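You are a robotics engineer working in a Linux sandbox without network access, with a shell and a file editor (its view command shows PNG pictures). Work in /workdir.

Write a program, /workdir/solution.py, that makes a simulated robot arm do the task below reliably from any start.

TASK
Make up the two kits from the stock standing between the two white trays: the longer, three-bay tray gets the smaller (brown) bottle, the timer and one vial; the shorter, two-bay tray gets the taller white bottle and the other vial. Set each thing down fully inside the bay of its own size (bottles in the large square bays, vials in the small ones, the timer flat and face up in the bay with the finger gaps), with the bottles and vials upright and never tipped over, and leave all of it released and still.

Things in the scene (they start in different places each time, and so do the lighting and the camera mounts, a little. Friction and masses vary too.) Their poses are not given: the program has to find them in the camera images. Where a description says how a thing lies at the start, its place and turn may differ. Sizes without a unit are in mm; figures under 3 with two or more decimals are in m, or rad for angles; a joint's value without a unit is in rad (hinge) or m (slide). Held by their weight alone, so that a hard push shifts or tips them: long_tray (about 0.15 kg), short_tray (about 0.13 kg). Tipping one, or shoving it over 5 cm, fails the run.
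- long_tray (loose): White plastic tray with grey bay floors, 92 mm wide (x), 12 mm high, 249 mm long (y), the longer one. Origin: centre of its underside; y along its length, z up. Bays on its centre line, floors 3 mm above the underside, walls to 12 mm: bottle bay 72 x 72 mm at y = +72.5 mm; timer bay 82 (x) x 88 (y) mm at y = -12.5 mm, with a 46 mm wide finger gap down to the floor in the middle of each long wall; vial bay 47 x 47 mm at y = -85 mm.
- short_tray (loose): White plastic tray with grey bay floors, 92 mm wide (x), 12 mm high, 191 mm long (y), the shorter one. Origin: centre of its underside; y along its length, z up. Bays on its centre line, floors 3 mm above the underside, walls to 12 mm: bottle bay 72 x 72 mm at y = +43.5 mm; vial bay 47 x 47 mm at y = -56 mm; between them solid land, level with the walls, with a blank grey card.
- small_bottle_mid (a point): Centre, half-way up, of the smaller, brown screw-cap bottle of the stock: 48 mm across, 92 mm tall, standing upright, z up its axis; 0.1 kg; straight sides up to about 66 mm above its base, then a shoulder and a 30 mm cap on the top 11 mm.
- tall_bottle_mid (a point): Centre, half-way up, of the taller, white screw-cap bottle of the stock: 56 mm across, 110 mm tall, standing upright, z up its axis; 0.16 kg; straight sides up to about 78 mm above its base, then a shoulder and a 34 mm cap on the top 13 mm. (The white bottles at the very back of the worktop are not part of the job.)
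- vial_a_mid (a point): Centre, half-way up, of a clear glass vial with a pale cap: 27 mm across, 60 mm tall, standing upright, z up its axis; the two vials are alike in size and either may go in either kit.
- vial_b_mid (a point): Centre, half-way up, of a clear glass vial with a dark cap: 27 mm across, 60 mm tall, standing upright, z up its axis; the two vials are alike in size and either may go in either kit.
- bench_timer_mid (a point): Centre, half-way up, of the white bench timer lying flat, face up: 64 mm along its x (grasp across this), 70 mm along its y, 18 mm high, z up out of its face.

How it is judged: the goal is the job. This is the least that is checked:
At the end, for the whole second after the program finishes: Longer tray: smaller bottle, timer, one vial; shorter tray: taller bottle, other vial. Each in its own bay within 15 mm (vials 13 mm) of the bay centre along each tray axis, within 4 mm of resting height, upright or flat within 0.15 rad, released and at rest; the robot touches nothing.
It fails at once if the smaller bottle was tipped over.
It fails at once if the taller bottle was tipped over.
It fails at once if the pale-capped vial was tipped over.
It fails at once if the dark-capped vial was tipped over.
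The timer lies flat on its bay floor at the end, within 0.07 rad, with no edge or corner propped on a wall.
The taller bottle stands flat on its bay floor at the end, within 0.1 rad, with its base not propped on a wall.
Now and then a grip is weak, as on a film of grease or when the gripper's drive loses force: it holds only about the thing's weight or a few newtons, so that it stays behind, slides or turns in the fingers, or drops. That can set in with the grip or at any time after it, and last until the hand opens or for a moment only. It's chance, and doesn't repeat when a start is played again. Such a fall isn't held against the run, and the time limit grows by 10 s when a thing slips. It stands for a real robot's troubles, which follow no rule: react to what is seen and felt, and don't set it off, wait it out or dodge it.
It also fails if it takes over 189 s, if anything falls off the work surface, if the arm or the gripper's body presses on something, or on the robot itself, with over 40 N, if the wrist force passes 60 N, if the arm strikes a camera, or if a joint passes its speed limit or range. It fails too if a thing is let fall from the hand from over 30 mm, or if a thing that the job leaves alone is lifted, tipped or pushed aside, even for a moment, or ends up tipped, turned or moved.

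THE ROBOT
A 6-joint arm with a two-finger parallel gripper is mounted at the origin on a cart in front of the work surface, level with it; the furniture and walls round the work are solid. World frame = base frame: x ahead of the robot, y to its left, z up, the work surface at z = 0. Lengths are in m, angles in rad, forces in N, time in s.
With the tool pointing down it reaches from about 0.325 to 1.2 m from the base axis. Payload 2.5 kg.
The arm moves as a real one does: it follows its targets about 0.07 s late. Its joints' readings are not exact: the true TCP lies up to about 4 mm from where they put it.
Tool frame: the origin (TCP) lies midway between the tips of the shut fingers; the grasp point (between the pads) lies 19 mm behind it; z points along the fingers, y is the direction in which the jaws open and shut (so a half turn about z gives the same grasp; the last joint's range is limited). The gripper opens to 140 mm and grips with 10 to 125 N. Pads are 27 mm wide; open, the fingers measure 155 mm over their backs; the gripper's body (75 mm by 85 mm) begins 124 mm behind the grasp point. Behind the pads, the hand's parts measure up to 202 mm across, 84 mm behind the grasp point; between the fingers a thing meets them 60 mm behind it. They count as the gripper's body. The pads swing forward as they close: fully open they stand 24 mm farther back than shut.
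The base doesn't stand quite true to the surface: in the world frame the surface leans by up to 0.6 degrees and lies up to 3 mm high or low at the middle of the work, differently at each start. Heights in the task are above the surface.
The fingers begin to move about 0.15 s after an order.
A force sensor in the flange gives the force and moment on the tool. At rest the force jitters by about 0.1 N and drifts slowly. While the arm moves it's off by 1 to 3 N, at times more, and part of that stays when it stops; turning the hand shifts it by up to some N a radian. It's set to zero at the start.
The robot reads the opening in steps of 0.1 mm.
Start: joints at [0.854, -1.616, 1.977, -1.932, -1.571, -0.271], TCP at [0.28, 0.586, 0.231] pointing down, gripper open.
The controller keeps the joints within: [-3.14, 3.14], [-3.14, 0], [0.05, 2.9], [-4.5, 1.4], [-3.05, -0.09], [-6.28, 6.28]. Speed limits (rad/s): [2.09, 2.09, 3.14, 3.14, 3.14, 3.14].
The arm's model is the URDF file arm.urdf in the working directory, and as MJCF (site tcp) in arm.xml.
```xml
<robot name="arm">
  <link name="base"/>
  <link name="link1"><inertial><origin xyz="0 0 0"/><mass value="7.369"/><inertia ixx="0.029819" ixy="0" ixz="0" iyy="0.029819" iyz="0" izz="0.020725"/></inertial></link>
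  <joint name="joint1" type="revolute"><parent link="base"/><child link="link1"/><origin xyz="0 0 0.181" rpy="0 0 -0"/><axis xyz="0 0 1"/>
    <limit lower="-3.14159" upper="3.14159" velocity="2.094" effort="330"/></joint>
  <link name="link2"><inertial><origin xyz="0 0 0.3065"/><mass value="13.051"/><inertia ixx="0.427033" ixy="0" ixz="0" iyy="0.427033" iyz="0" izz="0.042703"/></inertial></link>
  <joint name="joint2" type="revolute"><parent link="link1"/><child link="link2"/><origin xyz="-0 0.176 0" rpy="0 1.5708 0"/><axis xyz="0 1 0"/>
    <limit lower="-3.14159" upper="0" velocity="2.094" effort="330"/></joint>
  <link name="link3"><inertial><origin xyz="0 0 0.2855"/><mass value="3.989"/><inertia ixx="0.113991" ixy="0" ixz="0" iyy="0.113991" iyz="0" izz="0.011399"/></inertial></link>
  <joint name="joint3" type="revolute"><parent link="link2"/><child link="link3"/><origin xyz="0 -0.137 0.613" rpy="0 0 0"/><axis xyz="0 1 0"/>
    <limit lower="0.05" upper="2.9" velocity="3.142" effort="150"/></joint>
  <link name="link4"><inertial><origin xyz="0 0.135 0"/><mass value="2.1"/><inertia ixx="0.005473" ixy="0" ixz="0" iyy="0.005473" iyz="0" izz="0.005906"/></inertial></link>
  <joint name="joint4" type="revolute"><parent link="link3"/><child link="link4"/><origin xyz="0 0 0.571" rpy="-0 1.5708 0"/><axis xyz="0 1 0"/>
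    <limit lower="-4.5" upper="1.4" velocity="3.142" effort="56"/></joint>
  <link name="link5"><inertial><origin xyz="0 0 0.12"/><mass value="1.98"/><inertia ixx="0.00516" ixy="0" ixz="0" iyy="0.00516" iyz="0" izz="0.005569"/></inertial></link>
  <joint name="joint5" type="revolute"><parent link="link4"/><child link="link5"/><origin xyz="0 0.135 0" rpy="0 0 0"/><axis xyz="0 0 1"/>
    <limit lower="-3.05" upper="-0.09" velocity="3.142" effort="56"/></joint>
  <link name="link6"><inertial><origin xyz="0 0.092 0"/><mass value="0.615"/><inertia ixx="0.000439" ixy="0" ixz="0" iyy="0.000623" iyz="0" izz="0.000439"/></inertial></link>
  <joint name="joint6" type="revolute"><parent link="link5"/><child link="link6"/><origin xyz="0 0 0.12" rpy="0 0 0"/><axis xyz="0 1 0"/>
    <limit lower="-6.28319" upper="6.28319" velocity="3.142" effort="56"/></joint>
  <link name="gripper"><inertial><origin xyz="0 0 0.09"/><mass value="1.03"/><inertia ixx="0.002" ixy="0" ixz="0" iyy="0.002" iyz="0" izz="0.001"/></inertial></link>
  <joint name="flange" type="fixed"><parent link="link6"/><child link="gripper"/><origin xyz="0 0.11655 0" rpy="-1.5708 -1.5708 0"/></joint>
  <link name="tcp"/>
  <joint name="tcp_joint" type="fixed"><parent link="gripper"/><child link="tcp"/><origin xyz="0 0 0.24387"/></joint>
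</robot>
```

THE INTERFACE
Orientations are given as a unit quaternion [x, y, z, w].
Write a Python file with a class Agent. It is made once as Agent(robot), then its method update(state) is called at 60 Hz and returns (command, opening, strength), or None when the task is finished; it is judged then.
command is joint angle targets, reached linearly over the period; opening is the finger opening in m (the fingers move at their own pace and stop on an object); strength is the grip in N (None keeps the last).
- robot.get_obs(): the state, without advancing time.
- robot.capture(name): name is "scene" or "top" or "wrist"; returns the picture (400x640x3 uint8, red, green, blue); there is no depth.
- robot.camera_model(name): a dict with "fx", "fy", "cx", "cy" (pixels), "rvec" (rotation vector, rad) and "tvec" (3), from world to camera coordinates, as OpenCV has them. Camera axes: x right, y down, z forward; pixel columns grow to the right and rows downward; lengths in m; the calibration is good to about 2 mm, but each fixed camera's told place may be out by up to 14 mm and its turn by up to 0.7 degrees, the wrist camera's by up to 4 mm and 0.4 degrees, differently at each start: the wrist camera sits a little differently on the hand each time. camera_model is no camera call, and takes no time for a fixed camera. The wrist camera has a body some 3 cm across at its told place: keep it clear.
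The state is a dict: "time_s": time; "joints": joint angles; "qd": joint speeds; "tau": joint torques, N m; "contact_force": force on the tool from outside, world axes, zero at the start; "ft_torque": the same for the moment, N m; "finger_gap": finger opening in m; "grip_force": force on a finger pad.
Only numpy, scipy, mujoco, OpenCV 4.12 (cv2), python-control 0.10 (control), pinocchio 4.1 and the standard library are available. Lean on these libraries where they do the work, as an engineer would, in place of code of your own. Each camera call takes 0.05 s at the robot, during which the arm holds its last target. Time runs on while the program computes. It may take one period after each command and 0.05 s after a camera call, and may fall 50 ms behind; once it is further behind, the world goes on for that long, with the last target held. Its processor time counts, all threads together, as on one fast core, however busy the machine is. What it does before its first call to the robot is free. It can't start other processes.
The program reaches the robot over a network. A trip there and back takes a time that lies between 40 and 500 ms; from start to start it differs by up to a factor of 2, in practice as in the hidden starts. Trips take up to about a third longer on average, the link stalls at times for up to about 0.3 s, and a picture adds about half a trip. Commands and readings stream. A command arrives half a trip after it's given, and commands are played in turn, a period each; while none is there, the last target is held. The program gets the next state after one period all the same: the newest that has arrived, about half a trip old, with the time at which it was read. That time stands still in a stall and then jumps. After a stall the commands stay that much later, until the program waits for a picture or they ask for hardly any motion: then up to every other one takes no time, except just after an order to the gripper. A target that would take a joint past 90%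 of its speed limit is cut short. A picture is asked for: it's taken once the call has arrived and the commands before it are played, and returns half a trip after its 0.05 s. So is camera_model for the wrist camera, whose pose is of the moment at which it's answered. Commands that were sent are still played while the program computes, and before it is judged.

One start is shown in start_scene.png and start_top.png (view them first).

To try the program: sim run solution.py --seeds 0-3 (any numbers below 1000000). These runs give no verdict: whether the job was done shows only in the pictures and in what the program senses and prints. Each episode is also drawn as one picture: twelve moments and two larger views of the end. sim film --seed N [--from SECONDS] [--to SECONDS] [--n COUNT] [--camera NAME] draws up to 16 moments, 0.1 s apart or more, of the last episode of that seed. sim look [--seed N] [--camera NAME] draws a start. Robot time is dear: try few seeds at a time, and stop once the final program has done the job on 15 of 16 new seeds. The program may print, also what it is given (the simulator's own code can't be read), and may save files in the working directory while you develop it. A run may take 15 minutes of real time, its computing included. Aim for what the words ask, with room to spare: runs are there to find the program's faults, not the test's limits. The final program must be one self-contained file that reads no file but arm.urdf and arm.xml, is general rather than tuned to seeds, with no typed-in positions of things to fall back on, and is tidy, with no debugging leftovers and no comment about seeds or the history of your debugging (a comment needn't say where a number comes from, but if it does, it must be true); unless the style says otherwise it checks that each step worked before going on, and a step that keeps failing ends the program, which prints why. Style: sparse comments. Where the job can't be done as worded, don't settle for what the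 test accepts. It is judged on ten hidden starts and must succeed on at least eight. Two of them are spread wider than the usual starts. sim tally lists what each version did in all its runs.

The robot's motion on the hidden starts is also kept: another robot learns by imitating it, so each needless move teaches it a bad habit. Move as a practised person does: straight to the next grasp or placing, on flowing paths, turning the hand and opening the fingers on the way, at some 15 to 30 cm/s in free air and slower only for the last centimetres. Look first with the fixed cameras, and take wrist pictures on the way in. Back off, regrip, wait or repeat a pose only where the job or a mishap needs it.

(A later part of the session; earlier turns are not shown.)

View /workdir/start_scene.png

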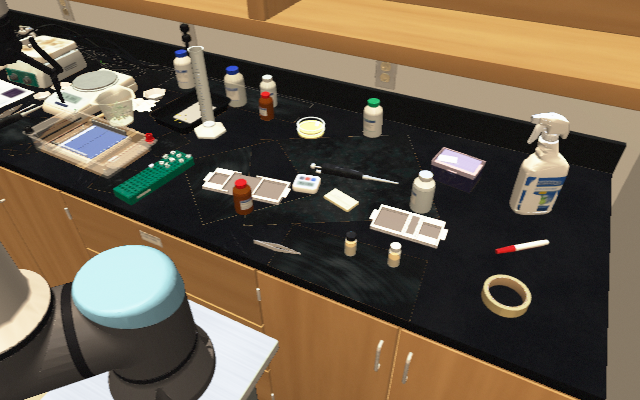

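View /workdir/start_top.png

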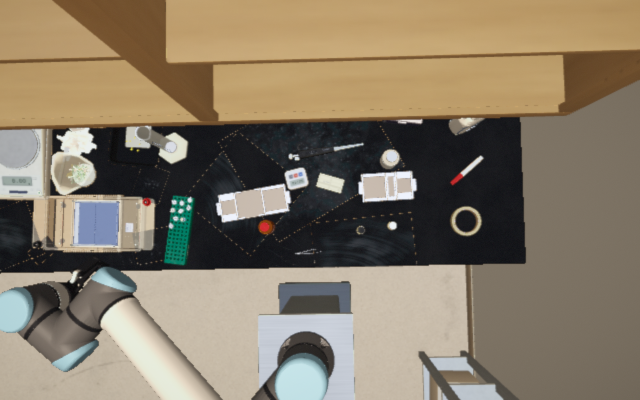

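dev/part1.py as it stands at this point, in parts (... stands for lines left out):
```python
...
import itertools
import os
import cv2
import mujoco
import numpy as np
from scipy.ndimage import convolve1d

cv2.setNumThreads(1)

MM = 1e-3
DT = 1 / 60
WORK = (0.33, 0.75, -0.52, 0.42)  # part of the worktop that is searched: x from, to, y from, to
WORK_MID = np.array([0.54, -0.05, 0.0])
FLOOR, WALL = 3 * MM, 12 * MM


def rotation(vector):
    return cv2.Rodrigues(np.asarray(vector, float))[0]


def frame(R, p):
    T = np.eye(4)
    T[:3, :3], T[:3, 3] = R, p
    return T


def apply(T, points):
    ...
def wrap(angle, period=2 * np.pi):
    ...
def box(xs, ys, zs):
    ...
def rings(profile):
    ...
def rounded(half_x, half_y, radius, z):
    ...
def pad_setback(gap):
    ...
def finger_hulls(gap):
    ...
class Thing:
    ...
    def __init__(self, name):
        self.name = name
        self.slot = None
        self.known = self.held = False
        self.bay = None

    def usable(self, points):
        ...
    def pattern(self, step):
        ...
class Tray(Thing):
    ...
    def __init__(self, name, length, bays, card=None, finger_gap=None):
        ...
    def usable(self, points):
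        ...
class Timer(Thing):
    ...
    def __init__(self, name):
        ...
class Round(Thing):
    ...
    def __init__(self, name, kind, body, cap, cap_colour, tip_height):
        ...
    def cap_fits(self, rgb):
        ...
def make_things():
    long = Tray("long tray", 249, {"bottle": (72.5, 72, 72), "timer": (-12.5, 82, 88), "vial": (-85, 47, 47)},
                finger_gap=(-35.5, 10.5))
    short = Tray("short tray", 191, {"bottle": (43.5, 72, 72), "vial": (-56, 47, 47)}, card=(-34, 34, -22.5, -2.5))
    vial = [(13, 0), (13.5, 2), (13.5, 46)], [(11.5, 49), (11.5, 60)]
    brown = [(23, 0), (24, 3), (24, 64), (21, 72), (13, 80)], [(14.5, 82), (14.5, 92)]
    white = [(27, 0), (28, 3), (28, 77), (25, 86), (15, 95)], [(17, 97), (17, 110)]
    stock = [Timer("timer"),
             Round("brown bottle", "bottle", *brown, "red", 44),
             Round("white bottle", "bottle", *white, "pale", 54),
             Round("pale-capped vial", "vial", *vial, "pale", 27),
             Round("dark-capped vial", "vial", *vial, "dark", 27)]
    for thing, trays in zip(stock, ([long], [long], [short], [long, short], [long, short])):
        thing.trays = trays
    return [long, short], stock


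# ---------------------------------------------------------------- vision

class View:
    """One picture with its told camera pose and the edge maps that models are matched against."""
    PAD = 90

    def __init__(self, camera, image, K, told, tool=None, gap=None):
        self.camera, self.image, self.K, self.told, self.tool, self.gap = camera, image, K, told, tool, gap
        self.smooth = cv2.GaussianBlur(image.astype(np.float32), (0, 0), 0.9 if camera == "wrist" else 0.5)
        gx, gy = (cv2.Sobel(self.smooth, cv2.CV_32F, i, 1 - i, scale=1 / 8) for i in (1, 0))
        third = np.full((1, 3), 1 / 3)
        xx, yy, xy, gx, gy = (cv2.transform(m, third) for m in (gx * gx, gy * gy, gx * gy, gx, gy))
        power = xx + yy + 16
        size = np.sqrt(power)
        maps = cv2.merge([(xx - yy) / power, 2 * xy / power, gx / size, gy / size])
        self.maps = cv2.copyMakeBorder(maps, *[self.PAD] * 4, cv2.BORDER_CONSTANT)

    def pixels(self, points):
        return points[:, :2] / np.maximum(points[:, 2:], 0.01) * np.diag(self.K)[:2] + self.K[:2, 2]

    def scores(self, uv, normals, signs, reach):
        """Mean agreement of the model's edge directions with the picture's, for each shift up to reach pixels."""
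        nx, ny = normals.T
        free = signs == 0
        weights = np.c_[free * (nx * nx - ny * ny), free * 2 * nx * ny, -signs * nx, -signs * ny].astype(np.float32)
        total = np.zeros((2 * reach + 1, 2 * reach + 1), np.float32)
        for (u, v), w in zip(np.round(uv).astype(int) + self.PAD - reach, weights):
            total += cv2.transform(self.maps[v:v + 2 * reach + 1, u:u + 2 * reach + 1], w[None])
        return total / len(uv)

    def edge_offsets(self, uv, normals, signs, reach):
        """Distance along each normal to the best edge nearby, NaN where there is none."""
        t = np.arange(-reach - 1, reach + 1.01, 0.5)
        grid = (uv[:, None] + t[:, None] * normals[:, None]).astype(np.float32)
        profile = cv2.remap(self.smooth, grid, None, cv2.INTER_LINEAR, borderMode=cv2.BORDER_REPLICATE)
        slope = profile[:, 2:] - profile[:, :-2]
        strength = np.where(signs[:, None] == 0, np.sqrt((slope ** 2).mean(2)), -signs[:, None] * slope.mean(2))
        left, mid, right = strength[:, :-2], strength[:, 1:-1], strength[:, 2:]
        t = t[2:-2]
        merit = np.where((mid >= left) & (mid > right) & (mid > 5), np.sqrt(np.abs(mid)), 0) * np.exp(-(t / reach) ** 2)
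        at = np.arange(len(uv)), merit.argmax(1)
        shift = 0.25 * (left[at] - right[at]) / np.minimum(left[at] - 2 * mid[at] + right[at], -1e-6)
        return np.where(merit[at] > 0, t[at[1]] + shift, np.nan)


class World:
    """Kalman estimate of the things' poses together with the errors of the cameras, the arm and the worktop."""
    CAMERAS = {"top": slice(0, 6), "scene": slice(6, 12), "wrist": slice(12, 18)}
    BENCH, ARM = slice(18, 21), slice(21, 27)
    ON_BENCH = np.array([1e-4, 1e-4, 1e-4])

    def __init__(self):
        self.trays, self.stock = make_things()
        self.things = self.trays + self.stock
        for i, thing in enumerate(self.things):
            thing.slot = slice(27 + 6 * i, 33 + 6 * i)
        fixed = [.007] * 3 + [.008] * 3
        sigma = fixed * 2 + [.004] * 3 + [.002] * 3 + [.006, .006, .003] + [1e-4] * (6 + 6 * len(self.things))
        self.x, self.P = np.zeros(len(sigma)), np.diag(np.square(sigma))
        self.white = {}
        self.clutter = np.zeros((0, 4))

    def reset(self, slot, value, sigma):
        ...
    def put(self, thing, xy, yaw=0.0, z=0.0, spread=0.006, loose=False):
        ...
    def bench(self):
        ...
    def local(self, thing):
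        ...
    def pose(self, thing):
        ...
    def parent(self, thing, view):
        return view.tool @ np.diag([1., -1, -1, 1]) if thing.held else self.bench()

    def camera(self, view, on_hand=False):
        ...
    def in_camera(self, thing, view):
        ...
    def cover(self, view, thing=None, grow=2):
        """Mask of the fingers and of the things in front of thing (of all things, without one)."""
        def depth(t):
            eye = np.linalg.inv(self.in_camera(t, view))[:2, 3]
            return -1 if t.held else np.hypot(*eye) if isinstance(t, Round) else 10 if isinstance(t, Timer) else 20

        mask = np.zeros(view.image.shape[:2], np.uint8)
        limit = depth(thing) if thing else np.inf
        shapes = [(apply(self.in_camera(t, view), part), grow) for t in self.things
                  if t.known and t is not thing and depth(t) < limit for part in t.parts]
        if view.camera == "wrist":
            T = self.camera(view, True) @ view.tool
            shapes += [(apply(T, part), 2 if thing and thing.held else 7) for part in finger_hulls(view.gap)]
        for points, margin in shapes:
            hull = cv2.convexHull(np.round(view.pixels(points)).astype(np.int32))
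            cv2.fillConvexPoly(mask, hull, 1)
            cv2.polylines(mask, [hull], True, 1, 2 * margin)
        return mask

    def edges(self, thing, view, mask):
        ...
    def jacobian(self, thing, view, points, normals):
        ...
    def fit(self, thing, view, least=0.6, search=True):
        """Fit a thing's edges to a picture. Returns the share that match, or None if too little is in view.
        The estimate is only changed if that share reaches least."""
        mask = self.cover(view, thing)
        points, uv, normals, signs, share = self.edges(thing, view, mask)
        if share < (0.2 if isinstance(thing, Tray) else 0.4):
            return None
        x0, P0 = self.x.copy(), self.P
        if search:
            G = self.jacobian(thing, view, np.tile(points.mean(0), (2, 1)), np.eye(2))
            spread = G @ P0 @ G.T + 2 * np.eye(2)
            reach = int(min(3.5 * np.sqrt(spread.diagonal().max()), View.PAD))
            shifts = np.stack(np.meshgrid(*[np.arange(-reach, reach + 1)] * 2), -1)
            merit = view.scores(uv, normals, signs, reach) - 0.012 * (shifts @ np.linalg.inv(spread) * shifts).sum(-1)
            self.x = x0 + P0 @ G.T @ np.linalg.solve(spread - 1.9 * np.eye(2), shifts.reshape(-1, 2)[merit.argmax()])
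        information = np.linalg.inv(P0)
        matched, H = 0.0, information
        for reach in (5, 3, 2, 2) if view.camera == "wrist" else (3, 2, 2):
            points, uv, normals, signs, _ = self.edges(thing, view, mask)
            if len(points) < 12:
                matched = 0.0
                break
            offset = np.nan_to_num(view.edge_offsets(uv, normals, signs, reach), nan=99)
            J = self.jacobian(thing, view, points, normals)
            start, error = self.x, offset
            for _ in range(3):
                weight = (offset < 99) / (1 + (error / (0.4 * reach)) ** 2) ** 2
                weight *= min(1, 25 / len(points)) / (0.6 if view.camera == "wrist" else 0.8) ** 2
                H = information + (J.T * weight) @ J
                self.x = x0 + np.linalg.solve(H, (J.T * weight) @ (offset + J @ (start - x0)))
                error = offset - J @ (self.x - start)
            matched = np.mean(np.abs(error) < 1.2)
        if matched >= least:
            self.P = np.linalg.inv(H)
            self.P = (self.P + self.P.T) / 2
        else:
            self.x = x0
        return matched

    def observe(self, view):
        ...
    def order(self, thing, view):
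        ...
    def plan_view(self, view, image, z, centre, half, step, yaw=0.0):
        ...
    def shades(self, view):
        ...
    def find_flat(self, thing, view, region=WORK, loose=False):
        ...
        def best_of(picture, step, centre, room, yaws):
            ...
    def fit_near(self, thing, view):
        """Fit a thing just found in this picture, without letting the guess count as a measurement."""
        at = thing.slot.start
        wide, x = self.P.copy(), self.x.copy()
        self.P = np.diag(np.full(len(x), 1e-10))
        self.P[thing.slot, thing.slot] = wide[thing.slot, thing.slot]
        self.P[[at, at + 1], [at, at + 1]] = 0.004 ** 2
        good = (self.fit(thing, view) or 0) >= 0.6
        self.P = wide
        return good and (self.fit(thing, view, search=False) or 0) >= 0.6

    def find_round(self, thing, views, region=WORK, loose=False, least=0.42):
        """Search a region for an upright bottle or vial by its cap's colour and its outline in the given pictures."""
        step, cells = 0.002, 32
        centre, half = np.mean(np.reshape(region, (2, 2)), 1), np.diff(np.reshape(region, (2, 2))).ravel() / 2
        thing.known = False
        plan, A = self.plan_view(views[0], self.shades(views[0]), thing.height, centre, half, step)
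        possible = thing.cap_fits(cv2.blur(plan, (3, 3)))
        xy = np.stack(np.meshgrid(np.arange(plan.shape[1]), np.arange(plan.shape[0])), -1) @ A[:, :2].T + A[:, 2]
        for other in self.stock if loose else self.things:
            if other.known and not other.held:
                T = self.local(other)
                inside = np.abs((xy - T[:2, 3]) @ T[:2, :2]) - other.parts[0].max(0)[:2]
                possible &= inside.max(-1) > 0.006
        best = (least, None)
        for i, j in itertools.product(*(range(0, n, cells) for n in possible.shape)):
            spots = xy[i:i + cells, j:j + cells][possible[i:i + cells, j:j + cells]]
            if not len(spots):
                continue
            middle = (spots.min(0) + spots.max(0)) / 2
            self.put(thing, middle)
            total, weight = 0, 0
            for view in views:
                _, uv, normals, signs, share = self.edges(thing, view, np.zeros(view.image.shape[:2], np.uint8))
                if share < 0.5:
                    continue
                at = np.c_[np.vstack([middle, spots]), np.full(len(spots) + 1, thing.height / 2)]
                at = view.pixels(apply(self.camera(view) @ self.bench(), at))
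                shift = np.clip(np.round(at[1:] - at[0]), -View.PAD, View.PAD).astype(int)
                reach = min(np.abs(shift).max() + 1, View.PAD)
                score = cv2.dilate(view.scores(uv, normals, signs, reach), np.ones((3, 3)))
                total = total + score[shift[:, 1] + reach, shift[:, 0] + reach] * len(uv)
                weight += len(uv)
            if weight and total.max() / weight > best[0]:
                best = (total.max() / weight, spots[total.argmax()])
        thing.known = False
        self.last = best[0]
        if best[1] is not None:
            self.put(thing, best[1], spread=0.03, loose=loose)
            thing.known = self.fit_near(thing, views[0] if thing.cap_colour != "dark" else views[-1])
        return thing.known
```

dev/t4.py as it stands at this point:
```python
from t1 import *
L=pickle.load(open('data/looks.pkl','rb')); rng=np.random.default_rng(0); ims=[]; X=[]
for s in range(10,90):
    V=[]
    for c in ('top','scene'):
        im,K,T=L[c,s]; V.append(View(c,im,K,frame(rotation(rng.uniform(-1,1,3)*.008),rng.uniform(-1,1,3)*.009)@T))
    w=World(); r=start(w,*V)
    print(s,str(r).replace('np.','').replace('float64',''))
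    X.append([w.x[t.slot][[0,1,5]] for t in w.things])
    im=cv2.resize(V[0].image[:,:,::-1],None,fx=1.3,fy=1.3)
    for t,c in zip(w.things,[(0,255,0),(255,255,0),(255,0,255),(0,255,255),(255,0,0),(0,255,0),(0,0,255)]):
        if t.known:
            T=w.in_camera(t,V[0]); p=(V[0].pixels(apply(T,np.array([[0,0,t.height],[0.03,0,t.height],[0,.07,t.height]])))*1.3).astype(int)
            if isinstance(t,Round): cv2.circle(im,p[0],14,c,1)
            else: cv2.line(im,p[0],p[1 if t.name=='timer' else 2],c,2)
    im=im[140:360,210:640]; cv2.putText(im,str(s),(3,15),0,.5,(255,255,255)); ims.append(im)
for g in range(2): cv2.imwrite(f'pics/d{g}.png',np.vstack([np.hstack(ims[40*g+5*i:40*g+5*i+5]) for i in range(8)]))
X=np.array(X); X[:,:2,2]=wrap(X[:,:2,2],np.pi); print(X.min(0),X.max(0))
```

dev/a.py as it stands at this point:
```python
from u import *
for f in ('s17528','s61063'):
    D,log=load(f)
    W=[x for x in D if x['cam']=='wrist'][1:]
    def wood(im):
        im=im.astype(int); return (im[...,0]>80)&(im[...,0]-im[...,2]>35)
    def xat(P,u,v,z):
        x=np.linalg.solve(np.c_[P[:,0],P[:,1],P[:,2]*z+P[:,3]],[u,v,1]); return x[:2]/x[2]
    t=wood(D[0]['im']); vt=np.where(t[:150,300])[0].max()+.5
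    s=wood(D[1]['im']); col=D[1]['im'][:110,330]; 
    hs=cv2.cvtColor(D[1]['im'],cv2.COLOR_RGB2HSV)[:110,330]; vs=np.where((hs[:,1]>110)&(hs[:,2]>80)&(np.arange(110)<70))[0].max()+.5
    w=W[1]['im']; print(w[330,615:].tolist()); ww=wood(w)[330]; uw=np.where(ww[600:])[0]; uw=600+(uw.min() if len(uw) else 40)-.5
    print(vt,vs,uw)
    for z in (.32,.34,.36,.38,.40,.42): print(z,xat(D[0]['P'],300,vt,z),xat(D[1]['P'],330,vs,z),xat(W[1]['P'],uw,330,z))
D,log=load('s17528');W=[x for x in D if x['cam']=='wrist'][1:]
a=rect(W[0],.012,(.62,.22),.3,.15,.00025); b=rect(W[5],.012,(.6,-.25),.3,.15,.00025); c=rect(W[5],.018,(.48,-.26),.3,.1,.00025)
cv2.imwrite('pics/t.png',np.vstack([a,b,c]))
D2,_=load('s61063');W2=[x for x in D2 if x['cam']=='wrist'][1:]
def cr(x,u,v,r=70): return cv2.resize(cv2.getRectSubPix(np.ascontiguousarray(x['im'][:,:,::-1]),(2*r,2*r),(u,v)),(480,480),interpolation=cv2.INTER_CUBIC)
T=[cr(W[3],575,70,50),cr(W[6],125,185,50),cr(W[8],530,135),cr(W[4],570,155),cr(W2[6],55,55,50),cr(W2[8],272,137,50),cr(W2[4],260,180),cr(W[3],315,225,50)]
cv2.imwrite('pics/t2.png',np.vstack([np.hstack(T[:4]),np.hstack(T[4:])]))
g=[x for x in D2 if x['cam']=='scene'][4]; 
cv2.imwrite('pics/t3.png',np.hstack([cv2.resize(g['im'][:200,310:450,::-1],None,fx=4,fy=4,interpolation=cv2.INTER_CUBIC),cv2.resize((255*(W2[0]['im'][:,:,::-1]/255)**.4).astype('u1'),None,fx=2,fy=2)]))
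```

```bash
cd /workdir; python - <<'E'
s=open('dev/part1.py').read()
s=s.replace("WORK = (0.33, 0.75, -0.52, 0.42)","WORK = (0.305, 0.755, -0.52, 0.42)")
s=s.replace("if len(points) < 12:","if len(points) < 7:")
s=s.replace("    ON_BENCH = np.array([1e-4, 1e-4, 1e-4])\n","")
s=s.replace("        self.clutter = np.zeros((0, 4))\n","        self.clutter = None\n")
s=s.replace("        self.known = self.held = False\n        self.bay = None\n","        self.known = self.held = self.seen_in_bay = False\n        self.tray = None\n        self.tries = 0\n")
s=s.replace('''    def __init__(self, camera, image, K, told, tool=None, gap=None):
        self.camera, self.image, self.K, self.told, self.tool, self.gap = camera, image, K, told, tool, gap
''','''    def __init__(self, camera, image, K, told, tool=None, gap=None, links=()):
        self.camera, self.image, self.K, self.told = camera, image, K, told
        self.tool, self.gap, self.links = tool, gap, links
''')
s=s.replace('"""Mask of the fingers and','"""Mask of the robot and')
s=s.replace('''        for points, margin in shapes:
''','''        for a, b, radius in view.links:
            corners = box(*[(-radius, radius)] * 3)
            shapes.append((apply(self.camera(view), np.vstack([a + corners, b + corners])), 1))
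        for points, margin in shapes:
''')
s=s.replace('''        self.last = best[0]
''','')
s=s.replace('''            thing.known = self.fit_near(thing, views[0] if thing.cap_colour != "dark" else views[-1])
        return thing.known
''','''            fitted = sum([self.fit_near(thing, view) for view in reversed(views)])
            thing.known = fitted > 0
        return thing.known

    def find(self, thing, views, region=WORK, loose=False):
        if isinstance(thing, Round):
            return self.find_round(thing, views, region, loose)
        return self.find_flat(thing, views[0], region, loose)

    def map_clutter(self, view):
        """Note the pixels of the top picture that show things which are no part of the job."""
        bright = cv2.morphologyEx(self.shades(view).max(2), cv2.MORPH_TOPHAT, np.ones((35, 35))) > 0.33
        mask = cv2.morphologyEx((bright & (self.cover(view) == 0)).astype(np.uint8), cv2.MORPH_OPEN, np.ones((2, 2)),
                                anchor=(0, 0))
        mask = np.roll(mask, (1, 1), (0, 1))
        self.clutter = view, np.argwhere(mask)[:, ::-1]
        x, y = self.clutter_discs()[:, :2].T
        outside = (x < WORK[0] + 0.02) | (x > WORK[1]) | (y < WORK[2]) | (y > WORK[3])
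        mask[tuple(self.clutter[1][outside, ::-1].T)] = 0
        _, labels, stats, centres = cv2.connectedComponentsWithStats(mask)
        for i in np.flatnonzero(stats[:, 4] > 25)[1:]:
            # The pipette's black barrel does not show: it lies between its slender white tip and its plunger.
            spots = np.argwhere(labels == i)[:, ::-1] - centres[i]
            variance, axes = np.linalg.eigh(np.cov(spots.T))
            across, along = np.abs((centres - centres[i]) @ axes).T
            if variance[1] > 25 * variance[0]:
                for j in np.flatnonzero((across < 7) & (along < 70) & (stats[:, 4] < stats[i, 4])):
                    cv2.line(mask, *np.round(centres[[i, j]]).astype(int).tolist(), 1, 7)
        self.clutter = view, np.argwhere(mask)[:, ::-1]

    def clutter_discs(self):
        view, pixels = self.clutter
        H = view.K @ (self.camera(view) @ self.bench())[:3] @ [[1, 0, 0], [0, 1, 0], [0, 0, 0.008], [0, 0, 1]]
        p = np.c_[pixels, np.ones(len(pixels))] @ np.linalg.inv(H).T
        tops = apply(self.bench(), np.c_[p[:, :2] / p[:, 2:], np.full(len(p), CLUTTER_HEIGHT)])
        return np.c_[tops - self.x[self.ARM][3:], np.full(len(p), 0.002)]

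    def obstacles(self, skip=None):
        """Everything on the worktop as upright discs: x, y, height of the top, radius."""
        return np.vstack([self.clutter_discs()] + [np.c_[apply(self.pose(t), t.discs[:, :3]), t.discs[:, 3]]
                                                   for t in self.things if t.known and not t.held and t is not skip])

    def doubt(self, thing):
        return np.sqrt(self.P.diagonal()[thing.slot][:2].max())

    def bay_centre(self, thing, tray):
        return apply(self.pose(tray), tray.bays[thing.kind])

    def rests_in(self, thing, tray):
        """Whether a thing stands flat on the floor of its bay in this tray, inside the walls."""
        T = np.linalg.inv(self.local(tray)) @ self.local(thing)
        points = apply(T, thing.parts[0]) - tray.bays[thing.kind]
        return bool((np.abs(points[:, :2]) < tray.bay_half[thing.kind] + 0.001).all()
                    and T[2, 3] < FLOOR + 0.0045 and T[2, 2] > np.cos(0.06))
''')
s=s.replace("FLOOR, WALL = 3 * MM, 12 * MM\n","""FLOOR, WALL = 3 * MM, 12 * MM
CLUTTER_HEIGHT = 0.024
SHELF_X, SHELF_Z = 0.72, 0.335  # the shelves overhang the worktop beyond and above this
FLIP = np.diag([1., -1, -1, 1])  # tool frame to hand frame, whose z points up the fingers
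FREE, CARRY, NEAR, LAST = 0.28, 0.22, 0.13, 0.05  # speeds
TURN = 1.3
GRIP = 18
""")
s=s.replace("view.tool @ np.diag([1., -1, -1, 1]) if","view.tool @ FLIP if")
s=s.replace('''        at = thing.slot.start
        wide, x = self.P.copy(), self.x.copy()
        self.P = np.diag(np.full(len(x), 1e-10))''','''        at = thing.slot.start
        wide = self.P
        self.P = np.eye(len(wide)) * 1e-10''')
s=s.replace('''cv2.MORPH_OPEN, np.ones((2, 2)),
                                anchor=(0, 0))
        mask = np.roll(mask, (1, 1), (0, 1))
''','''cv2.MORPH_ERODE, np.ones((2, 2)))
        mask = cv2.dilate(mask, np.ones((2, 2)), anchor=(0, 0))
''').replace("cv2.morphologyEx((bright & (self.cover(view) == 0)).astype(np.uint8), cv2.MORPH_ERODE, np","cv2.erode((bright & (self.cover(view) == 0)).astype(np.uint8), np")
open('dev/part1.py','w').write(s)
E
cat > dev/part2.py <<'E'


# ---------------------------------------------------------------- motion
# A hand pose is [x, y, z, yaw, pitch, lean]: the TCP, the turn about the vertical, the tilt about the jaws' axis,
# and the lean towards the robot that keeps the wrist in front of the shelves.

class Arm:
    def __init__(self):
        self.model = mujoco.MjModel.from_xml_path(os.path.join(os.path.dirname(os.path.abspath(__file__)), "arm.xml"))
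        self.data = mujoco.MjData(self.model)

    def tool(self, q):
        self.data.qpos[:] = q
        mujoco.mj_kinematics(self.model, self.data)
        return frame(self.data.site_xmat[0].reshape(3, 3), self.data.site_xpos[0])

    def solve(self, target, q):
        J = np.zeros((6, 6))
        for _ in range(2):
            T = self.tool(q)
            mujoco.mj_comPos(self.model, self.data)
            mujoco.mj_jacSite(self.model, self.data, J[:3], J[3:], 0)
            turn = 0.5 * np.cross(T[:3, :3].T, target[:3, :3].T).sum(0)
            q = q + np.linalg.solve(J, np.r_[target[:3, 3] - T[:3, 3], turn])
        return q

    def links(self, q):
        """The arm as thick segments, for telling what it hides from the fixed cameras."""
        tcp, p = self.tool(q)[:3, 3], self.data.xpos.copy()
        elbow = p[3] + 0.137 * self.data.xmat[2].reshape(3, 3)[:, 1]
        return [(p[2], elbow, .07), (elbow, p[3], .07), (p[3], p[4], .055), (p[4], p[5], .06), (p[5], p[6], .06),
                (p[6], p[7], .055), (p[7], tcp, .055)]


def with_lean(poses):
    poses = np.array(poses, float)
    x, _, z, yaw, pitch = np.moveaxis(poses[..., :5], -1, 0)
    wrist = (x + 0.062 - SHELF_X) / np.maximum(SHELF_Z - z, 0.16)
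    camera = (x + 0.077 * np.cos(yaw) + 0.035 - SHELF_X) / 0.224 - 8 * np.maximum(SHELF_Z - 0.245 - z, 0)
    lean = np.maximum(np.maximum(wrist, camera) + np.sin(pitch) * np.cos(yaw), 0)
    return np.concatenate([poses[..., :5], lean[..., None]], -1)


def hand_frame(pose):
    return frame(rotation([0, -pose[5], 0]) @ rotation([0, 0, pose[3]]) @ rotation([0, pose[4], 0]), pose[:3])


def at_height(pose, z):
    return with_lean([pose[0], pose[1], z, pose[3], pose[4]])


def trajectory(start, legs, blend):
    """A pose per period through the (pose, speed) legs, with corners and ends rounded over blend seconds."""
    points = np.array([start[:5]] + [pose[:5] for pose, _ in legs])
    step = np.diff(points, axis=0)
    times = np.maximum(np.linalg.norm(step[:, :3], axis=1) / [speed for _, speed in legs],
                       np.abs(step[:, 3:]).max(1) / TURN)
    times = np.r_[0, np.cumsum(times + 1e-6)]
    window = np.hanning(int(blend / DT) | 1)
    t = np.arange(-(len(window) // 2), times[-1] / DT + len(window) // 2 + 1) * DT
    path = with_lean(np.stack([np.interp(t, times, column) for column in points.T], 1))
    path[:, 5] += (start[5] - path[0, 5]) * np.clip(1 - t / times[-1], 0, 1)
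    return convolve1d(path, window / window.sum(), axis=0, mode="nearest")


def clearance(poses, gap, discs, load=None):
    """Room between the hand and the nearest disc, per pose. load: half sizes and depth of what it carries."""
    poses = np.atleast_2d(poses)
    g, back = gap / 2, pad_setback(gap)
    blocks = [(.014, g, g + .008, back), (.014, g, g + .014, back + .04), (.02, g, g + .033, back + .06),
              (.02, 0, g, .076)]
    if load is not None:
        blocks.append((load[0], 0, load[1], -load[2]))
    low, high = poses.min(0), poses.max(0)
    discs = discs[(discs[:, 2] > low[2] + min(b[3] for b in blocks) - 0.02)
                  & ((discs[:, :2] > low[:2] - 0.15) & (discs[:, :2] < high[:2] + 0.15)).all(1)]
    room = np.full(len(poses), 0.03)
    if not len(discs):
        return room
    c, s = np.cos(poses[:, 3:4]), np.sin(poses[:, 3:4])
    dx, dy, dz = (discs[:, i] - poses[:, i:i + 1] for i in range(3))
    dx = dx + poses[:, 5:6] * dz
    x, y = np.abs(c * dx + s * dy - poses[:, 4:5] * dz), np.abs(c * dy - s * dx)
    for half_x, y0, y1, bottom in blocks:
        beside = np.hypot(np.maximum(x - half_x, 0), np.maximum(np.maximum(y - y1, y0 - y), 0)) - discs[:, 3]
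        room = np.minimum(room, np.maximum(beside, 1.6 * (bottom - dz)).min(1))
    return room


def route(start, rise, goal, speed, room_along, margin):
    """The shortest flowing path that first rises to a height and then keeps its margin, round or over what is tall."""
    up = at_height(start, max(start[2], rise))
    span = goal[:5] - up[:5]
    side = np.array([-span[1], span[0], 0, 0, 0]) / (np.hypot(*span[:2]) + 1e-6)
    options = [(0, [])]
    for bow, extra, ramps in itertools.product((0, .035, -.035, .07, -.07, .12, -.12), (0, .025, .05, .08, .12),
                                               ((.33, .67), (0, .67), (.33, 1), (0, 1))):
        via = np.array([up[:5] + f * span + bow * side for f in ramps])
        via[:, 2] = np.maximum(via[:, 2], min(up[2], goal[2]) + extra)
        if bow == 0 or (via[:, 0].min() > WORK[0] + 0.07 and via[:, 0].max() < SHELF_X - 0.06):
            length = np.linalg.norm(np.diff(np.vstack([up[:5], via, goal[:5]])[:, :3], axis=0), axis=1).sum()
            options.append((length + (via[:, 2].max() - max(up[2], goal[2])), list(via)))
    best = (-np.inf, None)
    ends = [(pose, room - 0.003) for pose, room in zip((start, goal), room_along(np.array([start, goal])))]
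    for _, via in sorted(options, key=lambda option: option[0]):
        path = trajectory(start, [(up, NEAR + 0.03)] + [(p, speed) for p in via + [goal]], 0.5)
        probe = path[::5]
        need = np.min([room + 0.4 * np.hypot(*(probe[:, :2] - pose[:2]).T) for pose, room in ends], axis=0)
        spare = (room_along(probe) - np.minimum(need, margin)).min()
        if spare >= 0:
            return path
        best = max(best, (spare, path), key=lambda option: option[0])
    return best[1]


# ---------------------------------------------------------------- the job

class Failure(Exception):
    pass


class Agent:
    def __init__(self, robot):
        self.robot, self.arm, self.world = robot, Arm(), World()
        self.opening, self.held_gap = 0.14, None
        self.leave_at = 0.0
        self.steps = self.run()

    def update(self, state):
        self.state = state
        try:
            next(self.steps)
        except StopIteration:
            return None
        except Failure as failure:
            self.say(f"giving up: {failure}")
            return None
        return self.q, self.opening, GRIP

    def say(self, text):
        print(f"{self.state['time_s']:6.1f} s  {text}")

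    def run(self):
        self.q = np.array(self.state["joints"])
        tool = self.arm.tool(self.q)
        self.pose = np.r_[tool[:3, 3], np.arctan2(tool[1, 0], tool[0, 0]), 0, 0]
        self.home = self.pose.copy()
        self.lenses = {name: self.lens(name) for name in ("top", "scene", "wrist")}
        self.mount = self.lenses["wrist"][1] @ tool
        self.survey()
        while True:
            while any(thing.tray is None for thing in self.world.stock):
                if not any(thing.known and thing.tray is None for thing in self.world.stock):
                    yield from self.search_from_aside()
                    continue
                yield from self.transfer(*self.choose())
            if (yield from self.final_check()):
                self.say("both kits are made up")
                return

    # ------------------------------------------------------------ looking

    def lens(self, name):
        m = self.robot.camera_model(name)
        return np.array([[m["fx"], 0, m["cx"]], [0, m["fy"], m["cy"]], [0, 0, 1]]), frame(rotation(m["rvec"]), m["tvec"])

    def picture(self, name):
        image = self.robot.capture(name)
        self.state = self.robot.get_obs()
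        K, told = self.lenses[name]
        if name != "wrist":
            return View(name, image, K, told, links=self.arm.links(self.q))
        tool = self.arm.tool(self.q)
        return View(name, image, K, self.mount @ np.linalg.inv(tool), tool, self.state["finger_gap"])

    def survey(self):
        world = self.world
        for _ in range(3):
            top, scene = self.picture("top"), self.picture("scene")
            if all(world.find(tray, [top]) for tray in world.trays):
                break
        else:
            raise Failure("the two trays are not to be seen")
        world.find(world.stock[0], [top])
        world.observe(scene)
        for thing in world.stock[1:]:
            world.find(thing, [top, scene])
        world.map_clutter(top)

    def look(self):
        """A wrist picture: refines all that is in it, and picks up things that have not been seen yet."""
        yield from self.wait(0.08)
        view = self.picture("wrist")
        matches = self.world.observe(view)
        for thing in self.world.stock:
            if not thing.known and not thing.tries:
                self.world.find(thing, [view], self.around(self.pose, 0.2))
        self.review(matches)
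        return view, matches

    @staticmethod
    def around(point, half):
        return (max(point[0] - half, WORK[0]), point[0] + half, point[1] - half, point[1] + half)

    def review(self, matches):
        for thing, match in matches.items():
            if thing.tray and (match or 0) >= 0.6:
                thing.seen_in_bay = self.world.rests_in(thing, thing.tray)
                if not thing.seen_in_bay:
                    self.say(f"the {thing.name} is not properly in its bay")
                    thing.tray = None

    def free_trays(self, thing):
        taken = [t.tray for t in self.world.stock if t is not thing and t.kind == thing.kind]
        return [tray for tray in thing.trays if tray not in taken]

    def refind(self, thing, view, point, half=0.13):
        """Search a wrist picture for a thing that is not where it was thought to be."""
        thing.held, thing.tray = False, None
        found = self.world.find(thing, [view], self.around(point, half), loose=True)
        if found:
            thing.tray = next((tray for tray in self.free_trays(thing) if self.world.rests_in(thing, tray)), None)
            thing.seen_in_bay = thing.tray is not None
        return found

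    def inspect(self, thing, point):
        """Look down on a thing that has slipped or may not have been set down well."""
        thing.known = thing.held = False
        yaw, opening = self.pose[3], 2 * thing.half.max() + 0.04
        for height, back in ((max(thing.height + 0.045, 0.1), 0.02), (0.22, 0.06)):
            spot = point[:2] - back * np.array([np.cos(yaw), np.sin(yaw)])
            goal = with_lean([np.clip(spot[0], 0.37, 0.65), spot[1], max(height, self.pose[2]), yaw, 0])
            self.leave_at = max(self.leave_at, thing.height + 0.025)
            yield from self.travel(goal, opening)
            view, _ = yield from self.look()
            if self.refind(thing, view, point, height + 0.02):
                return
        self.say(f"the {thing.name} is not standing where it was let go")

    def search_from_aside(self):
        """Take the arm out of the fixed cameras' way and search the whole worktop again."""
        missing = [thing for thing in self.world.stock if not thing.known]
        side = 0.34 if self.pose[1] > -0.05 else -0.42
        self.leave_at = 0.15
        yield from self.travel(with_lean([0.3, side * 1.3, 0.23, self.home[3], 0]), 0.1)
        views = [self.picture("top"), self.picture("scene")]
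        if not any([self.world.find(thing, views, loose=thing.tries > 0) for thing in missing]):
            raise Failure("not to be found standing on the worktop: " + ", ".join(thing.name for thing in missing))

    def final_check(self):
        yield from self.travel(at_height(self.pose, max(self.pose[2], self.leave_at + 0.04, 0.15)), self.opening)
        _, matches = yield from self.look()
        doubted = {t for t in self.world.stock if matches.get(t) is not None}
        for camera in ("scene", "top"):
            if not all(thing.seen_in_bay for thing in self.world.stock):
                matches = self.world.observe(self.picture(camera))
                doubted |= {t for t in self.world.stock if matches.get(t) is not None}
                self.review(matches)
        for thing in self.world.stock:
            if thing.tray and not thing.seen_in_bay and thing in doubted:
                self.say(f"taking a closer look at the {thing.name}")
                yield from self.inspect(thing, self.world.bay_centre(thing, thing.tray))
        return all(thing.tray for thing in self.world.stock)

    # ------------------------------------------------------------ planning

    def plan_grasp(self, thing, discs, stay=False):
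        """Best (cost, pose, opening, width, room) over the hand's turns; stay favours the turn it has."""
        T = self.world.pose(thing)
        if isinstance(thing, Timer):
            quarters = np.arange(-4, 7)
            yaws, across = np.arctan2(T[1, 0], T[0, 0]) + quarters * np.pi / 2, (quarters + 1) % 2
        else:
            yaws, across = self.pose[3] + np.radians(np.arange(-120, 121, 10)), np.zeros(25, int)
        keep = (yaws > -0.7) & (yaws < 4.0)
        yaws, across = yaws[keep], across[keep]
        widths = 2 * thing.half[across]
        z = apply(T, np.array([0, 0, thing.tip_height]))[2] - pad_setback(widths)
        poses = with_lean(np.c_[np.tile(apply(T, np.array([0, 0, thing.tip_height]))[:2], (len(z), 1)), z, yaws, 0 * z])
        roll = poses[:, 5] * np.abs(np.sin(yaws))
        poses[:, 0] += 0.012 * poses[:, 5]
        poses[:, 2] += 0.03 * roll + 0.01 * poses[:, 5]
        poses = with_lean(poses)
        base = ((0.12 if stay else 0.04) * np.abs(yaws - self.pose[3]) + 0.02 * np.abs(yaws - np.pi / 2)
                + 0.12 * across + 2.5 * roll + 0.3 * poses[:, 5])
        options = []
        for width, slack in itertools.product(np.unique(widths), (0.013, 0.009, 0.006, 0.004)):
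            opening, these = width + 2 * slack, np.flatnonzero(widths == width)
            room = np.minimum(clearance(poses[these], opening, discs), clearance(poses[these], width, discs))
            cost = base[these] + self.crowding(room) + 0.5 * self.crowding(slack)
            i = cost.argmin()
            options.append((cost[i], poses[these[i]], opening, width, room[i]))
        return min(options, key=lambda option: option[0])

    @staticmethod
    def crowding(room):
        return 0.4 * np.exp(-np.maximum(room, -0.01) / 0.0035)

    def plan_placing(self, thing, tray, in_hand, yaw, discs, stay=False):
        """Best (cost, pose, opening) for setting a thing, lying so in the hand, on the floor of its bay."""
        if isinstance(thing, Timer):
            T = self.world.pose(tray)
            square = wrap(np.arctan2(in_hand[1, 0], in_hand[0, 0]), np.pi / 2)
            yaws = np.arctan2(T[1, 0], T[0, 0]) - square + np.pi / 2 + np.pi * np.arange(-2, 3)
        else:
            yaws = yaw + np.radians(np.arange(-90, 91, 10))
        yaws = yaws[(yaws > -2) & (yaws < 5)]
        pitch = np.clip(-np.arctan2(in_hand[0, 2], in_hand[2, 2]), -0.3, 0.3)
        bay = self.world.bay_centre(thing, tray)
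        poses = with_lean([[*bay[:2], bay[2] - in_hand[2, 3], y, pitch] for y in yaws])
        for pose in poses:
            T = hand_frame(pose) @ in_hand
            pose[:3] += bay - [*T[:2, 3], apply(T, thing.parts[0])[:, 2].min()]
        poses = with_lean(poses)
        width = 2 * np.abs(in_hand[1, :2]) @ thing.half if isinstance(thing, Timer) else 2 * thing.half[0]
        opening = width + (0.014 if isinstance(thing, Timer) else 0.02)
        others = discs[discs[:, 2] > bay[2] + WALL]
        room = np.minimum(clearance(poses, opening, discs), clearance(poses, width, others, (*0.7 * thing.half, 0.06)))
        cost = ((0.3 if stay else 0.04) * np.abs(yaws - yaw) + 0.045 * np.abs(yaws - np.pi / 2) + 3 * poses[:, 5]
                + self.crowding(room))
        return cost.min(), poses[cost.argmin()], opening

    def choose(self):
        """The next thing and its tray: what is easy to get at, in the order that makes the least way."""
        world = self.world
        todo = [thing for thing in world.stock if thing.known and thing.tray is None]
        spots = {thing: world.pose(thing)[:3, 3] for thing in todo}
        bays = {(thing, tray): world.bay_centre(thing, tray) for thing in todo for tray in self.free_trays(thing)}
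        effort = {}
        for thing in todo:
            discs = world.obstacles(thing)
            cost, grasp = self.plan_grasp(thing, discs)[:2]
            in_hand = self.grasped(thing, grasp)
            for tray in self.free_trays(thing):
                effort[thing, tray] = cost + self.plan_placing(thing, tray, in_hand, grasp[3], discs)[0]
        plans = []
        for order in itertools.permutations(todo):
            for trays in itertools.product(*map(self.free_trays, order)):
                if len({(thing.kind, tray) for thing, tray in zip(order, trays)}) == len(order):
                    stops = [self.pose] + [p for job in zip(order, trays) for p in (spots[job[0]], bays[job])]
                    way = sum(np.hypot(a[0] - b[0], a[1] - b[1]) for a, b in zip(stops, stops[1:]))
                    plans.append((way + effort[order[0], trays[0]], order[0], trays[0]))
        return min(plans, key=lambda plan: plan[0])[1:]

    def grasped(self, thing, pose):
        """How a thing will lie in the hand once the jaws have centred and squared it."""
        T = np.linalg.inv(hand_frame(pose)) @ self.world.pose(thing)
        turn = np.round(np.arctan2(T[1, 0], T[0, 0]) / (np.pi / 2)) * np.pi / 2 if isinstance(thing, Timer) else 0
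        return frame(rotation([0, np.arctan2(T[0, 2], T[2, 2]), 0]) @ rotation([0, 0, turn]), T[:3, 3] * (1, 0, 1))

    def hold(self, thing, in_hand, slid=False):
        pitch = np.arctan2(in_hand[0, 2], in_hand[2, 2])
        R = rotation([0, -pitch, 0]) @ in_hand[:3, :3]
        sigma = [.004, .0004, .005, .005, .1, .005] if slid else [.0015, .0004, .0005, .003, .008, .005]
        self.world.reset(thing.slot, [*in_hand[:3, 3], 0, pitch, np.arctan2(R[1, 0], R[0, 0])], sigma)
        thing.held = True

    def measure_in_hand(self, thing, view, in_hand):
        """Find a thing that has slid or turned between the pads."""
        world, results = self.world, []
        x, P = world.x.copy(), world.P.copy()
        slides = np.arange(0, thing.height - thing.tip_height, 0.008)
        pitches = (0, .25, -.25, .5, -.5) if isinstance(thing, Timer) else (0, .2, -.2)
        for slide, pitch in itertools.product(slides, pitches):
            self.hold(thing, frame(rotation([0, pitch, 0]), (0, 0, 0)) @ frame(np.eye(3), (0, 0, -slide)) @ in_hand, True)
            results.append((world.fit(thing, view) or 0, world.x, world.P))
            world.x, world.P = x.copy(), P.copy()
            if results[-1][0] > 0.85:
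                break
        match, x, P = max(results, key=lambda result: result[0])
        if match >= 0.6:
            world.x, world.P = x, P
        return match >= 0.6

    # ------------------------------------------------------------ moving

    def wait(self, seconds, until=None):
        for _ in range(round(seconds / DT)):
            if until and until():
                return True
            yield
        return False

    def go(self, pose):
        self.pose = pose
        self.q = self.arm.solve(hand_frame(pose) @ FLIP, self.q)

    def follow(self, path, stop=None, brake=0.15, opening=None, open_from=0):
        """Play a path; if stop() comes true, brake along it and return True."""
        for i, pose in enumerate(path):
            if stop and stop():
                ahead = i - 1 + np.cumsum(np.linspace(1, 0, int(brake / DT) + 1)[1:])
                for k in ahead:
                    self.go(np.array([np.interp(k, np.arange(len(path)), column) for column in path.T]))
                    yield
                return True
            if opening is not None and i >= open_from:
                self.opening = opening
            self.go(pose)
            yield
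        return False

    def arrived(self):
        return np.abs(self.state["joints"] - self.q).max() < 3e-4

    def tcp(self):
        return self.arm.tool(self.state["joints"])[:3, 3]

    def travel(self, goal, opening, margin=0.018):
        """Move the empty hand, setting the fingers once they are clear of what they leave."""
        discs, before = self.world.obstacles(), self.opening

        def room_along(poses):
            leaving = (poses[:, 2] < self.leave_at - 0.008) & (np.hypot(*(poses[:, :2] - self.pose[:2]).T) < 0.02)
            room = clearance(poses, before, discs)
            return np.where(leaving, room, np.minimum(room, clearance(poses, opening, discs)))

        path = route(self.pose, self.leave_at, goal, FREE, room_along, margin)
        clear = np.argmax(path[:, 2] > self.leave_at - 0.008)
        self.leave_at = 0.0
        yield from self.follow(path, opening=opening, open_from=clear)

    def pressing(self, limit):
        """A test for the force on the hand having changed by limit from what it is now."""
        before = np.array(self.state["contact_force"])
        return lambda: np.linalg.norm(self.state["contact_force"] - before) > limit

    def slipped(self):
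        return abs(self.state["finger_gap"] - self.held_gap) > 0.002

    def weak(self):
        return self.state["grip_force"] < 0.4 * GRIP

    def steady_fingers(self, ready=lambda: True):
        gaps = []

        def steady():
            gaps.append((self.state["time_s"], self.state["finger_gap"]))
            earlier = [gap for time, gap in gaps if time < gaps[-1][0] - 0.06]
            return ready() and earlier and abs(earlier[-1] - gaps[-1][1]) < 0.00035

        return (yield from self.wait(2.0, steady))

    def release(self, thing, opening):
        self.opening = opening
        if not (yield from self.wait(2.5, lambda: self.state["finger_gap"] > opening - 0.008)):
            raise Failure("the fingers do not open")
        if thing.held:
            T = np.linalg.inv(self.world.bench()) @ hand_frame(self.pose) @ self.world.local(thing)
            xy = T[:2, 3] + self.world.x[World.ARM][3:5]
            self.world.put(thing, xy, np.arctan2(T[1, 0], T[0, 0]) if isinstance(thing, Timer) else 0, FLOOR, 0.002)
        self.leave_at = self.world.pose(thing)[2, 3] + thing.height + 0.022

    # ------------------------------------------------------------ one thing

    def transfer(self, thing, tray):
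        thing.tries += 1
        if thing.tries > 5:
            raise Failure(f"five tries with the {thing.name} have failed")
        if (yield from self.pick(thing)) and (yield from self.carry(thing, tray)):
            yield from self.place(thing, tray)

    def pick(self, thing):
        world = self.world
        discs = world.obstacles(thing)
        _, grasp, opening, _, _ = self.plan_grasp(thing, discs)
        margin = min(0.016 + 2 * world.doubt(thing), 0.029)
        hover = at_height(grasp, world.pose(thing)[2, 3] + max(thing.height + 0.022, 0.06))
        while clearance(hover, opening, discs)[0] < margin:
            hover = at_height(hover, hover[2] + 0.01)
        if not (self.just_seen is thing and np.linalg.norm(hover[:3] - self.pose[:3]) < 0.06):
            yield from self.travel(hover, opening, margin)
            view, matches = yield from self.look()
            if (matches[thing] or 0) < 0.6:
                self.say(f"the {thing.name} is not where it was seen")
                self.refind(thing, view, grasp)
                return False
        self.just_seen = None

        _, grasp, self.opening, width, room = self.plan_grasp(thing, world.obstacles(thing), stay=True)
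        if room < 0:
            self.say(f"no room for the fingers beside the {thing.name}")
            return False
        top = world.pose(thing)[2, 3] + thing.height
        aside = np.hypot(*(grasp - self.pose)[:2]) + 0.05 * abs(grasp[3] - self.pose[3])
        legs = [(at_height(grasp, max(top + 0.012, self.pose[2] - 0.03) if aside < 0.012 else self.pose[2] - 0.005), NEAR),
                (at_height(grasp, grasp[2] + 0.008), NEAR), (grasp, LAST)]
        path = trajectory(self.pose, legs, 0.35)
        self.leave_at = top + 0.022
        if (yield from self.follow(path, self.pressing(9), 0, width - 0.008, len(path) - 7)):
            self.say(f"the fingers met something on the way to the {thing.name}")
            yield from self.inspect(thing, grasp)
            return False
        yield from self.steady_fingers(lambda: self.state["finger_gap"] < width + 0.004 and self.state["grip_force"] > 1)
        self.held_gap = self.state["finger_gap"]
        if abs(self.held_gap - width) > 0.004:
            self.say(f"the fingers shut to {self.held_gap / MM:.1f} mm, which is not the {thing.name}'s width")
            yield from self.release(thing, width + 0.016)
            yield from self.inspect(thing, grasp)
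            return False
        self.hold(thing, self.grasped(thing, self.pose))
        return True

    def carry(self, thing, tray):
        world = self.world
        while True:
            discs, in_hand = world.obstacles(), world.local(thing)
            _, target, opening = self.plan_placing(thing, tray, in_hand, self.pose[3], discs)
            load = (*np.full(2, thing.half.max()), -in_hand[2, 3])
            lift = max(thing.carry_height, 0.036)
            hover = at_height(target, target[2] + lift - FLOOR)
            while clearance(hover, self.held_gap, discs, load)[0] < 0.012:
                hover = at_height(hover, hover[2] + 0.01)
            ground = apply(world.bench(), np.r_[self.pose[:2], 0])[2]
            path = route(self.pose, ground - in_hand[2, 3] + lift + 0.005, hover, CARRY,
                         lambda poses: clearance(poses, self.held_gap, discs, load), 0.015)
            yield from self.follow(path, self.slipped)
            if not self.slipped():
                view, matches = yield from self.look()
            if self.slipped():
                yield from self.recover(thing, opening)
                return False
            if (matches[thing] or 0) < 0.75 and not self.measure_in_hand(thing, view, in_hand):
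                self.say(f"cannot tell how the {thing.name} lies in the hand")
            if (matches[tray] or 0) < 0.6 and world.doubt(tray) > 0.004:
                raise Failure(f"the {tray.name} is not where it was seen")
            return True

    def recover(self, thing, opening):
        """The fingers have closed in: the thing has stayed behind, dropped or slid down to a narrower part."""
        self.say(f"the {thing.name} has slipped")
        point = self.tcp()
        yield from self.steady_fingers(self.arrived)
        if self.state["grip_force"] > 1 and self.state["finger_gap"] > self.opening + 0.001:
            self.held_gap = self.state["finger_gap"]
            yield from self.touch_down(self.pose[2] - 0.001, 0.08, 0.015)
            point = self.pose
            yield from self.release(thing, opening)
        self.opening = max(self.opening, opening)
        yield from self.inspect(thing, point)

    def touch_down(self, z, beyond, creep=0.008):
        """Lower the held thing to a height and on until it is felt to stand; returns the height at which it did."""
        before = self.state["contact_force"][2]
        return z

    def place(self, thing, tray):
        world = self.world
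        _, target, opening = self.plan_placing(thing, tray, world.local(thing), self.pose[3], world.obstacles(), True)
        yield from self.wait(DT)
        before = self.state["contact_force"][2]

        def felt():
            return self.state["contact_force"][2] - before > 3.5

        def stop():
            return felt() or self.slipped()

        legs = [(at_height(target, target[2] + 0.02), NEAR), (at_height(target, target[2] + 0.004), 0.08),
                (at_height(target, target[2] - 0.0005), 0.025)]
        if not (yield from self.follow(trajectory(self.pose, legs, 0.3), stop, 0)):
            yield from self.wait(1.5, lambda: stop() or self.arrived())
            creep = trajectory(self.pose, [(at_height(target, target[2] - 0.007), 0.006)], 0.1)
            yield from self.follow(creep, stop, 0)
        height = self.tcp()[2] - target[2]
        good = felt() and not self.slipped() and abs(height) < 0.004
        self.say(f"DBG touch {height / MM:.1f} mm cmd {(self.pose[2] - target[2]) / MM:.1f}")
        yield from self.release(thing, opening)
        if good:
            thing.tray = tray
            self.say(f"the {thing.name} stands in the {tray.name}")
        else:
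            self.say(f"the {thing.name} did not come down as expected")
            yield from self.inspect(thing, target)
E
python - <<'E'
s=open('/workdir/dev/part2.py').read()
s=s.replace("        self.leave_at = 0.0\n        self.steps","        self.leave_at, self.just_seen = 0.0, None\n        self.steps")
s=s.replace("height + 0.02):\n                return\n","height + 0.02):\n                self.just_seen = thing\n                return\n")
open('/workdir/dev/part2.py','w').write(s)
E
cat dev/part1.py dev/part2.py > solution.py
cat > dev/log.py <<'E'
import sys, pickle, time, numpy as np
sys.path.insert(0,'/workdir')
import solution as S
class Agent(S.Agent):
    def __init__(s,r):
        super().__init__(r); s.L=[]; s.V=[]; s.msgs=[]
        ob=s.world.observe
        def observe(v):
            pre=s.snap(); m=ob(v); s.V[-1].update(pre=pre,post=s.snap(),m={t.name:x for t,x in m.items()})
            print('      ',v.camera,round(s.state['time_s'],1),{t.name[:5]:round(float(x),2) for t,x in m.items() if x is not None}); return m
        s.world.observe=observe
    def snap(s): return dict(x=s.world.x.copy(),P=s.world.P.copy(),f=[(t.known,t.held) for t in s.world.things],white=dict(s.world.white))
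    def picture(s,n):
        v=super().picture(n); s.V.append(dict(args=(v.camera,v.image,v.K,v.told,v.tool,v.gap,v.links),t=s.state['time_s'],dq=np.abs(s.state['joints']-s.q).max())); return v
    def update(s,st):
        t0=time.process_time(); r=super().update(st)
        s.L.append(np.r_[st['time_s'],s.pose,s.opening,st['finger_gap'],st['grip_force'],st['contact_force'],st['joints'],time.process_time()-t0])
        if r is None:
            f=f'/workdir/data/r{int(s.V[0]["args"][1].sum())%100000}.pkl'; print(f)
            pickle.dump((np.array(s.L),s.V,s.snap()),open(f,'wb'))
            w=s.world
            for t in w.stock:
                if t.tray: print(t.name,((np.linalg.inv(w.local(t.tray))@w.local(t))[:3,3]-t.tray.bays[t.kind]).round(4)*1e3,t.seen_in_bay)
            print((w.x[12:21]*1e3).round(1))
        return r
E
cat > dev/t5.py <<'E'
# offline: perception + plans with a kinematic stand-in for the robot
import sys,pickle,time,numpy as np,cv2
sys.path.insert(0,'.')
from solution import *
np.set_printoptions(precision=3,suppress=True,linewidth=160)
L=pickle.load(open('data/looks.pkl','rb')); q0=np.array([0.854,-1.616,1.977,-1.932,-1.571,-0.271]); ims=[]
class A(Agent):
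    def lens(s,n): return (L[n,s.seed][1:] if n!='wrist' else (np.eye(3),np.eye(4)))
    def picture(s,n): return View(n,L[n,s.seed][0],*s.lenses[n],links=s.arm.links(s.q))
    def look(s):
        yield
        for t in s.world.things: s.world.reset(t.slot,s.world.x[t.slot].copy(),[.001]*6)
        return None,{t:1 for t in s.world.things}
    def final_check(s):
        yield
        return True
    def say(s,t):
        if not ('stands' in t or 'DBG' in t or 'made up' in t): print(s.seed,t)
    def plan_grasp(s,t,d,stay=False):
        r=super().plan_grasp(t,d,stay)
        if stay: s.info.append(f'{t.name[:3]} y{r[1][3]:.1f} r{r[4]*1e3:.0f} s{(r[2]-r[3])*500:.0f}'+(f' L{r[1][5]:.2f}' if r[1][5] else '')+(' X' if abs(r[3]-.07)<1e-6 else ''))
        return r
for seed in range(int(sys.argv[1]),int(sys.argv[2])):
    a=A(None); a.seed=seed; a.info=[]; st=dict(time_s=0,joints=q0,finger_gap=.14,grip_force=0,contact_force=np.zeros(3)); Q=[];Pz=[];cpu=[]
    while True:
        t0=time.process_time(); r=a.update(st); cpu.append(time.process_time()-t0)
        if r is None: break
        if not Q: d0=a.world.obstacles()
        held=[t for t in a.world.stock if t.held]; f=np.zeros(3)
        if held and apply(np.linalg.inv(a.world.bench())@hand_frame(a.pose)@a.world.local(held[0]),held[0].parts[0])[:,2].min()<.003 and a.pose[2]<Pz[-1][2]+1e-9 and any(np.hypot(*(a.world.bay_centre(held[0],t)-a.pose[:3])[:2])<.02 for t in held[0].trays): f[2]=6
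        w=[x for x in (.027,.048,.056,.064,.07) if abs(x-.008-r[1])<1e-6]
        st=dict(time_s=st['time_s']+DT,joints=r[0],finger_gap=w[0] if w else r[1],grip_force=18*bool(w),contact_force=f); Q.append(r[0]); Pz.append(np.r_[a.pose,bool(held)])
    Q=np.array(Q);Pz=np.array(Pz);cpu=np.array(cpu)
    print(seed,f'T{len(Q)/60:.0f} qd{(np.abs(np.diff(Q,axis=0))*60/[2.09,2.09,3.14,3.14,3.14,3.14]).max():.2f} q3 {Q[:,2].max():.2f} z{Pz[Pz[:,6]>0,2].max():.2f} cpu{cpu[0]:.2f},{cpu[1:].max():.2f},{cpu[1:][cpu[1:]>.016].sum():.2f}',' | '.join(a.info))
    im=np.zeros((300,520,3),'u1'); px=lambda p:(int((.45-p[1])*520),int((.8-p[0])*520))
    for d in d0: cv2.circle(im,px(d),max(int(d[3]*520),1),(90,90,90),-1)
    for p in Pz[::2]: cv2.circle(im,px(p),1,(0,int(min(255,p[2]*1500)),255) if p[6] else (255,150,0),-1)
    cv2.putText(im,str(seed),(3,15),0,.5,(255,255,255)); ims.append(im)
ims=(ims+[0*ims[0]]*16)[:16]; cv2.imwrite('pics/t.png',np.vstack([np.hstack(ims[4*i:4*i+4]) for i in range(4)]))
E
export OMP_NUM_THREADS=1 OPENBLAS_NUM_THREADS=1; python dev/t5.py 10 90
```

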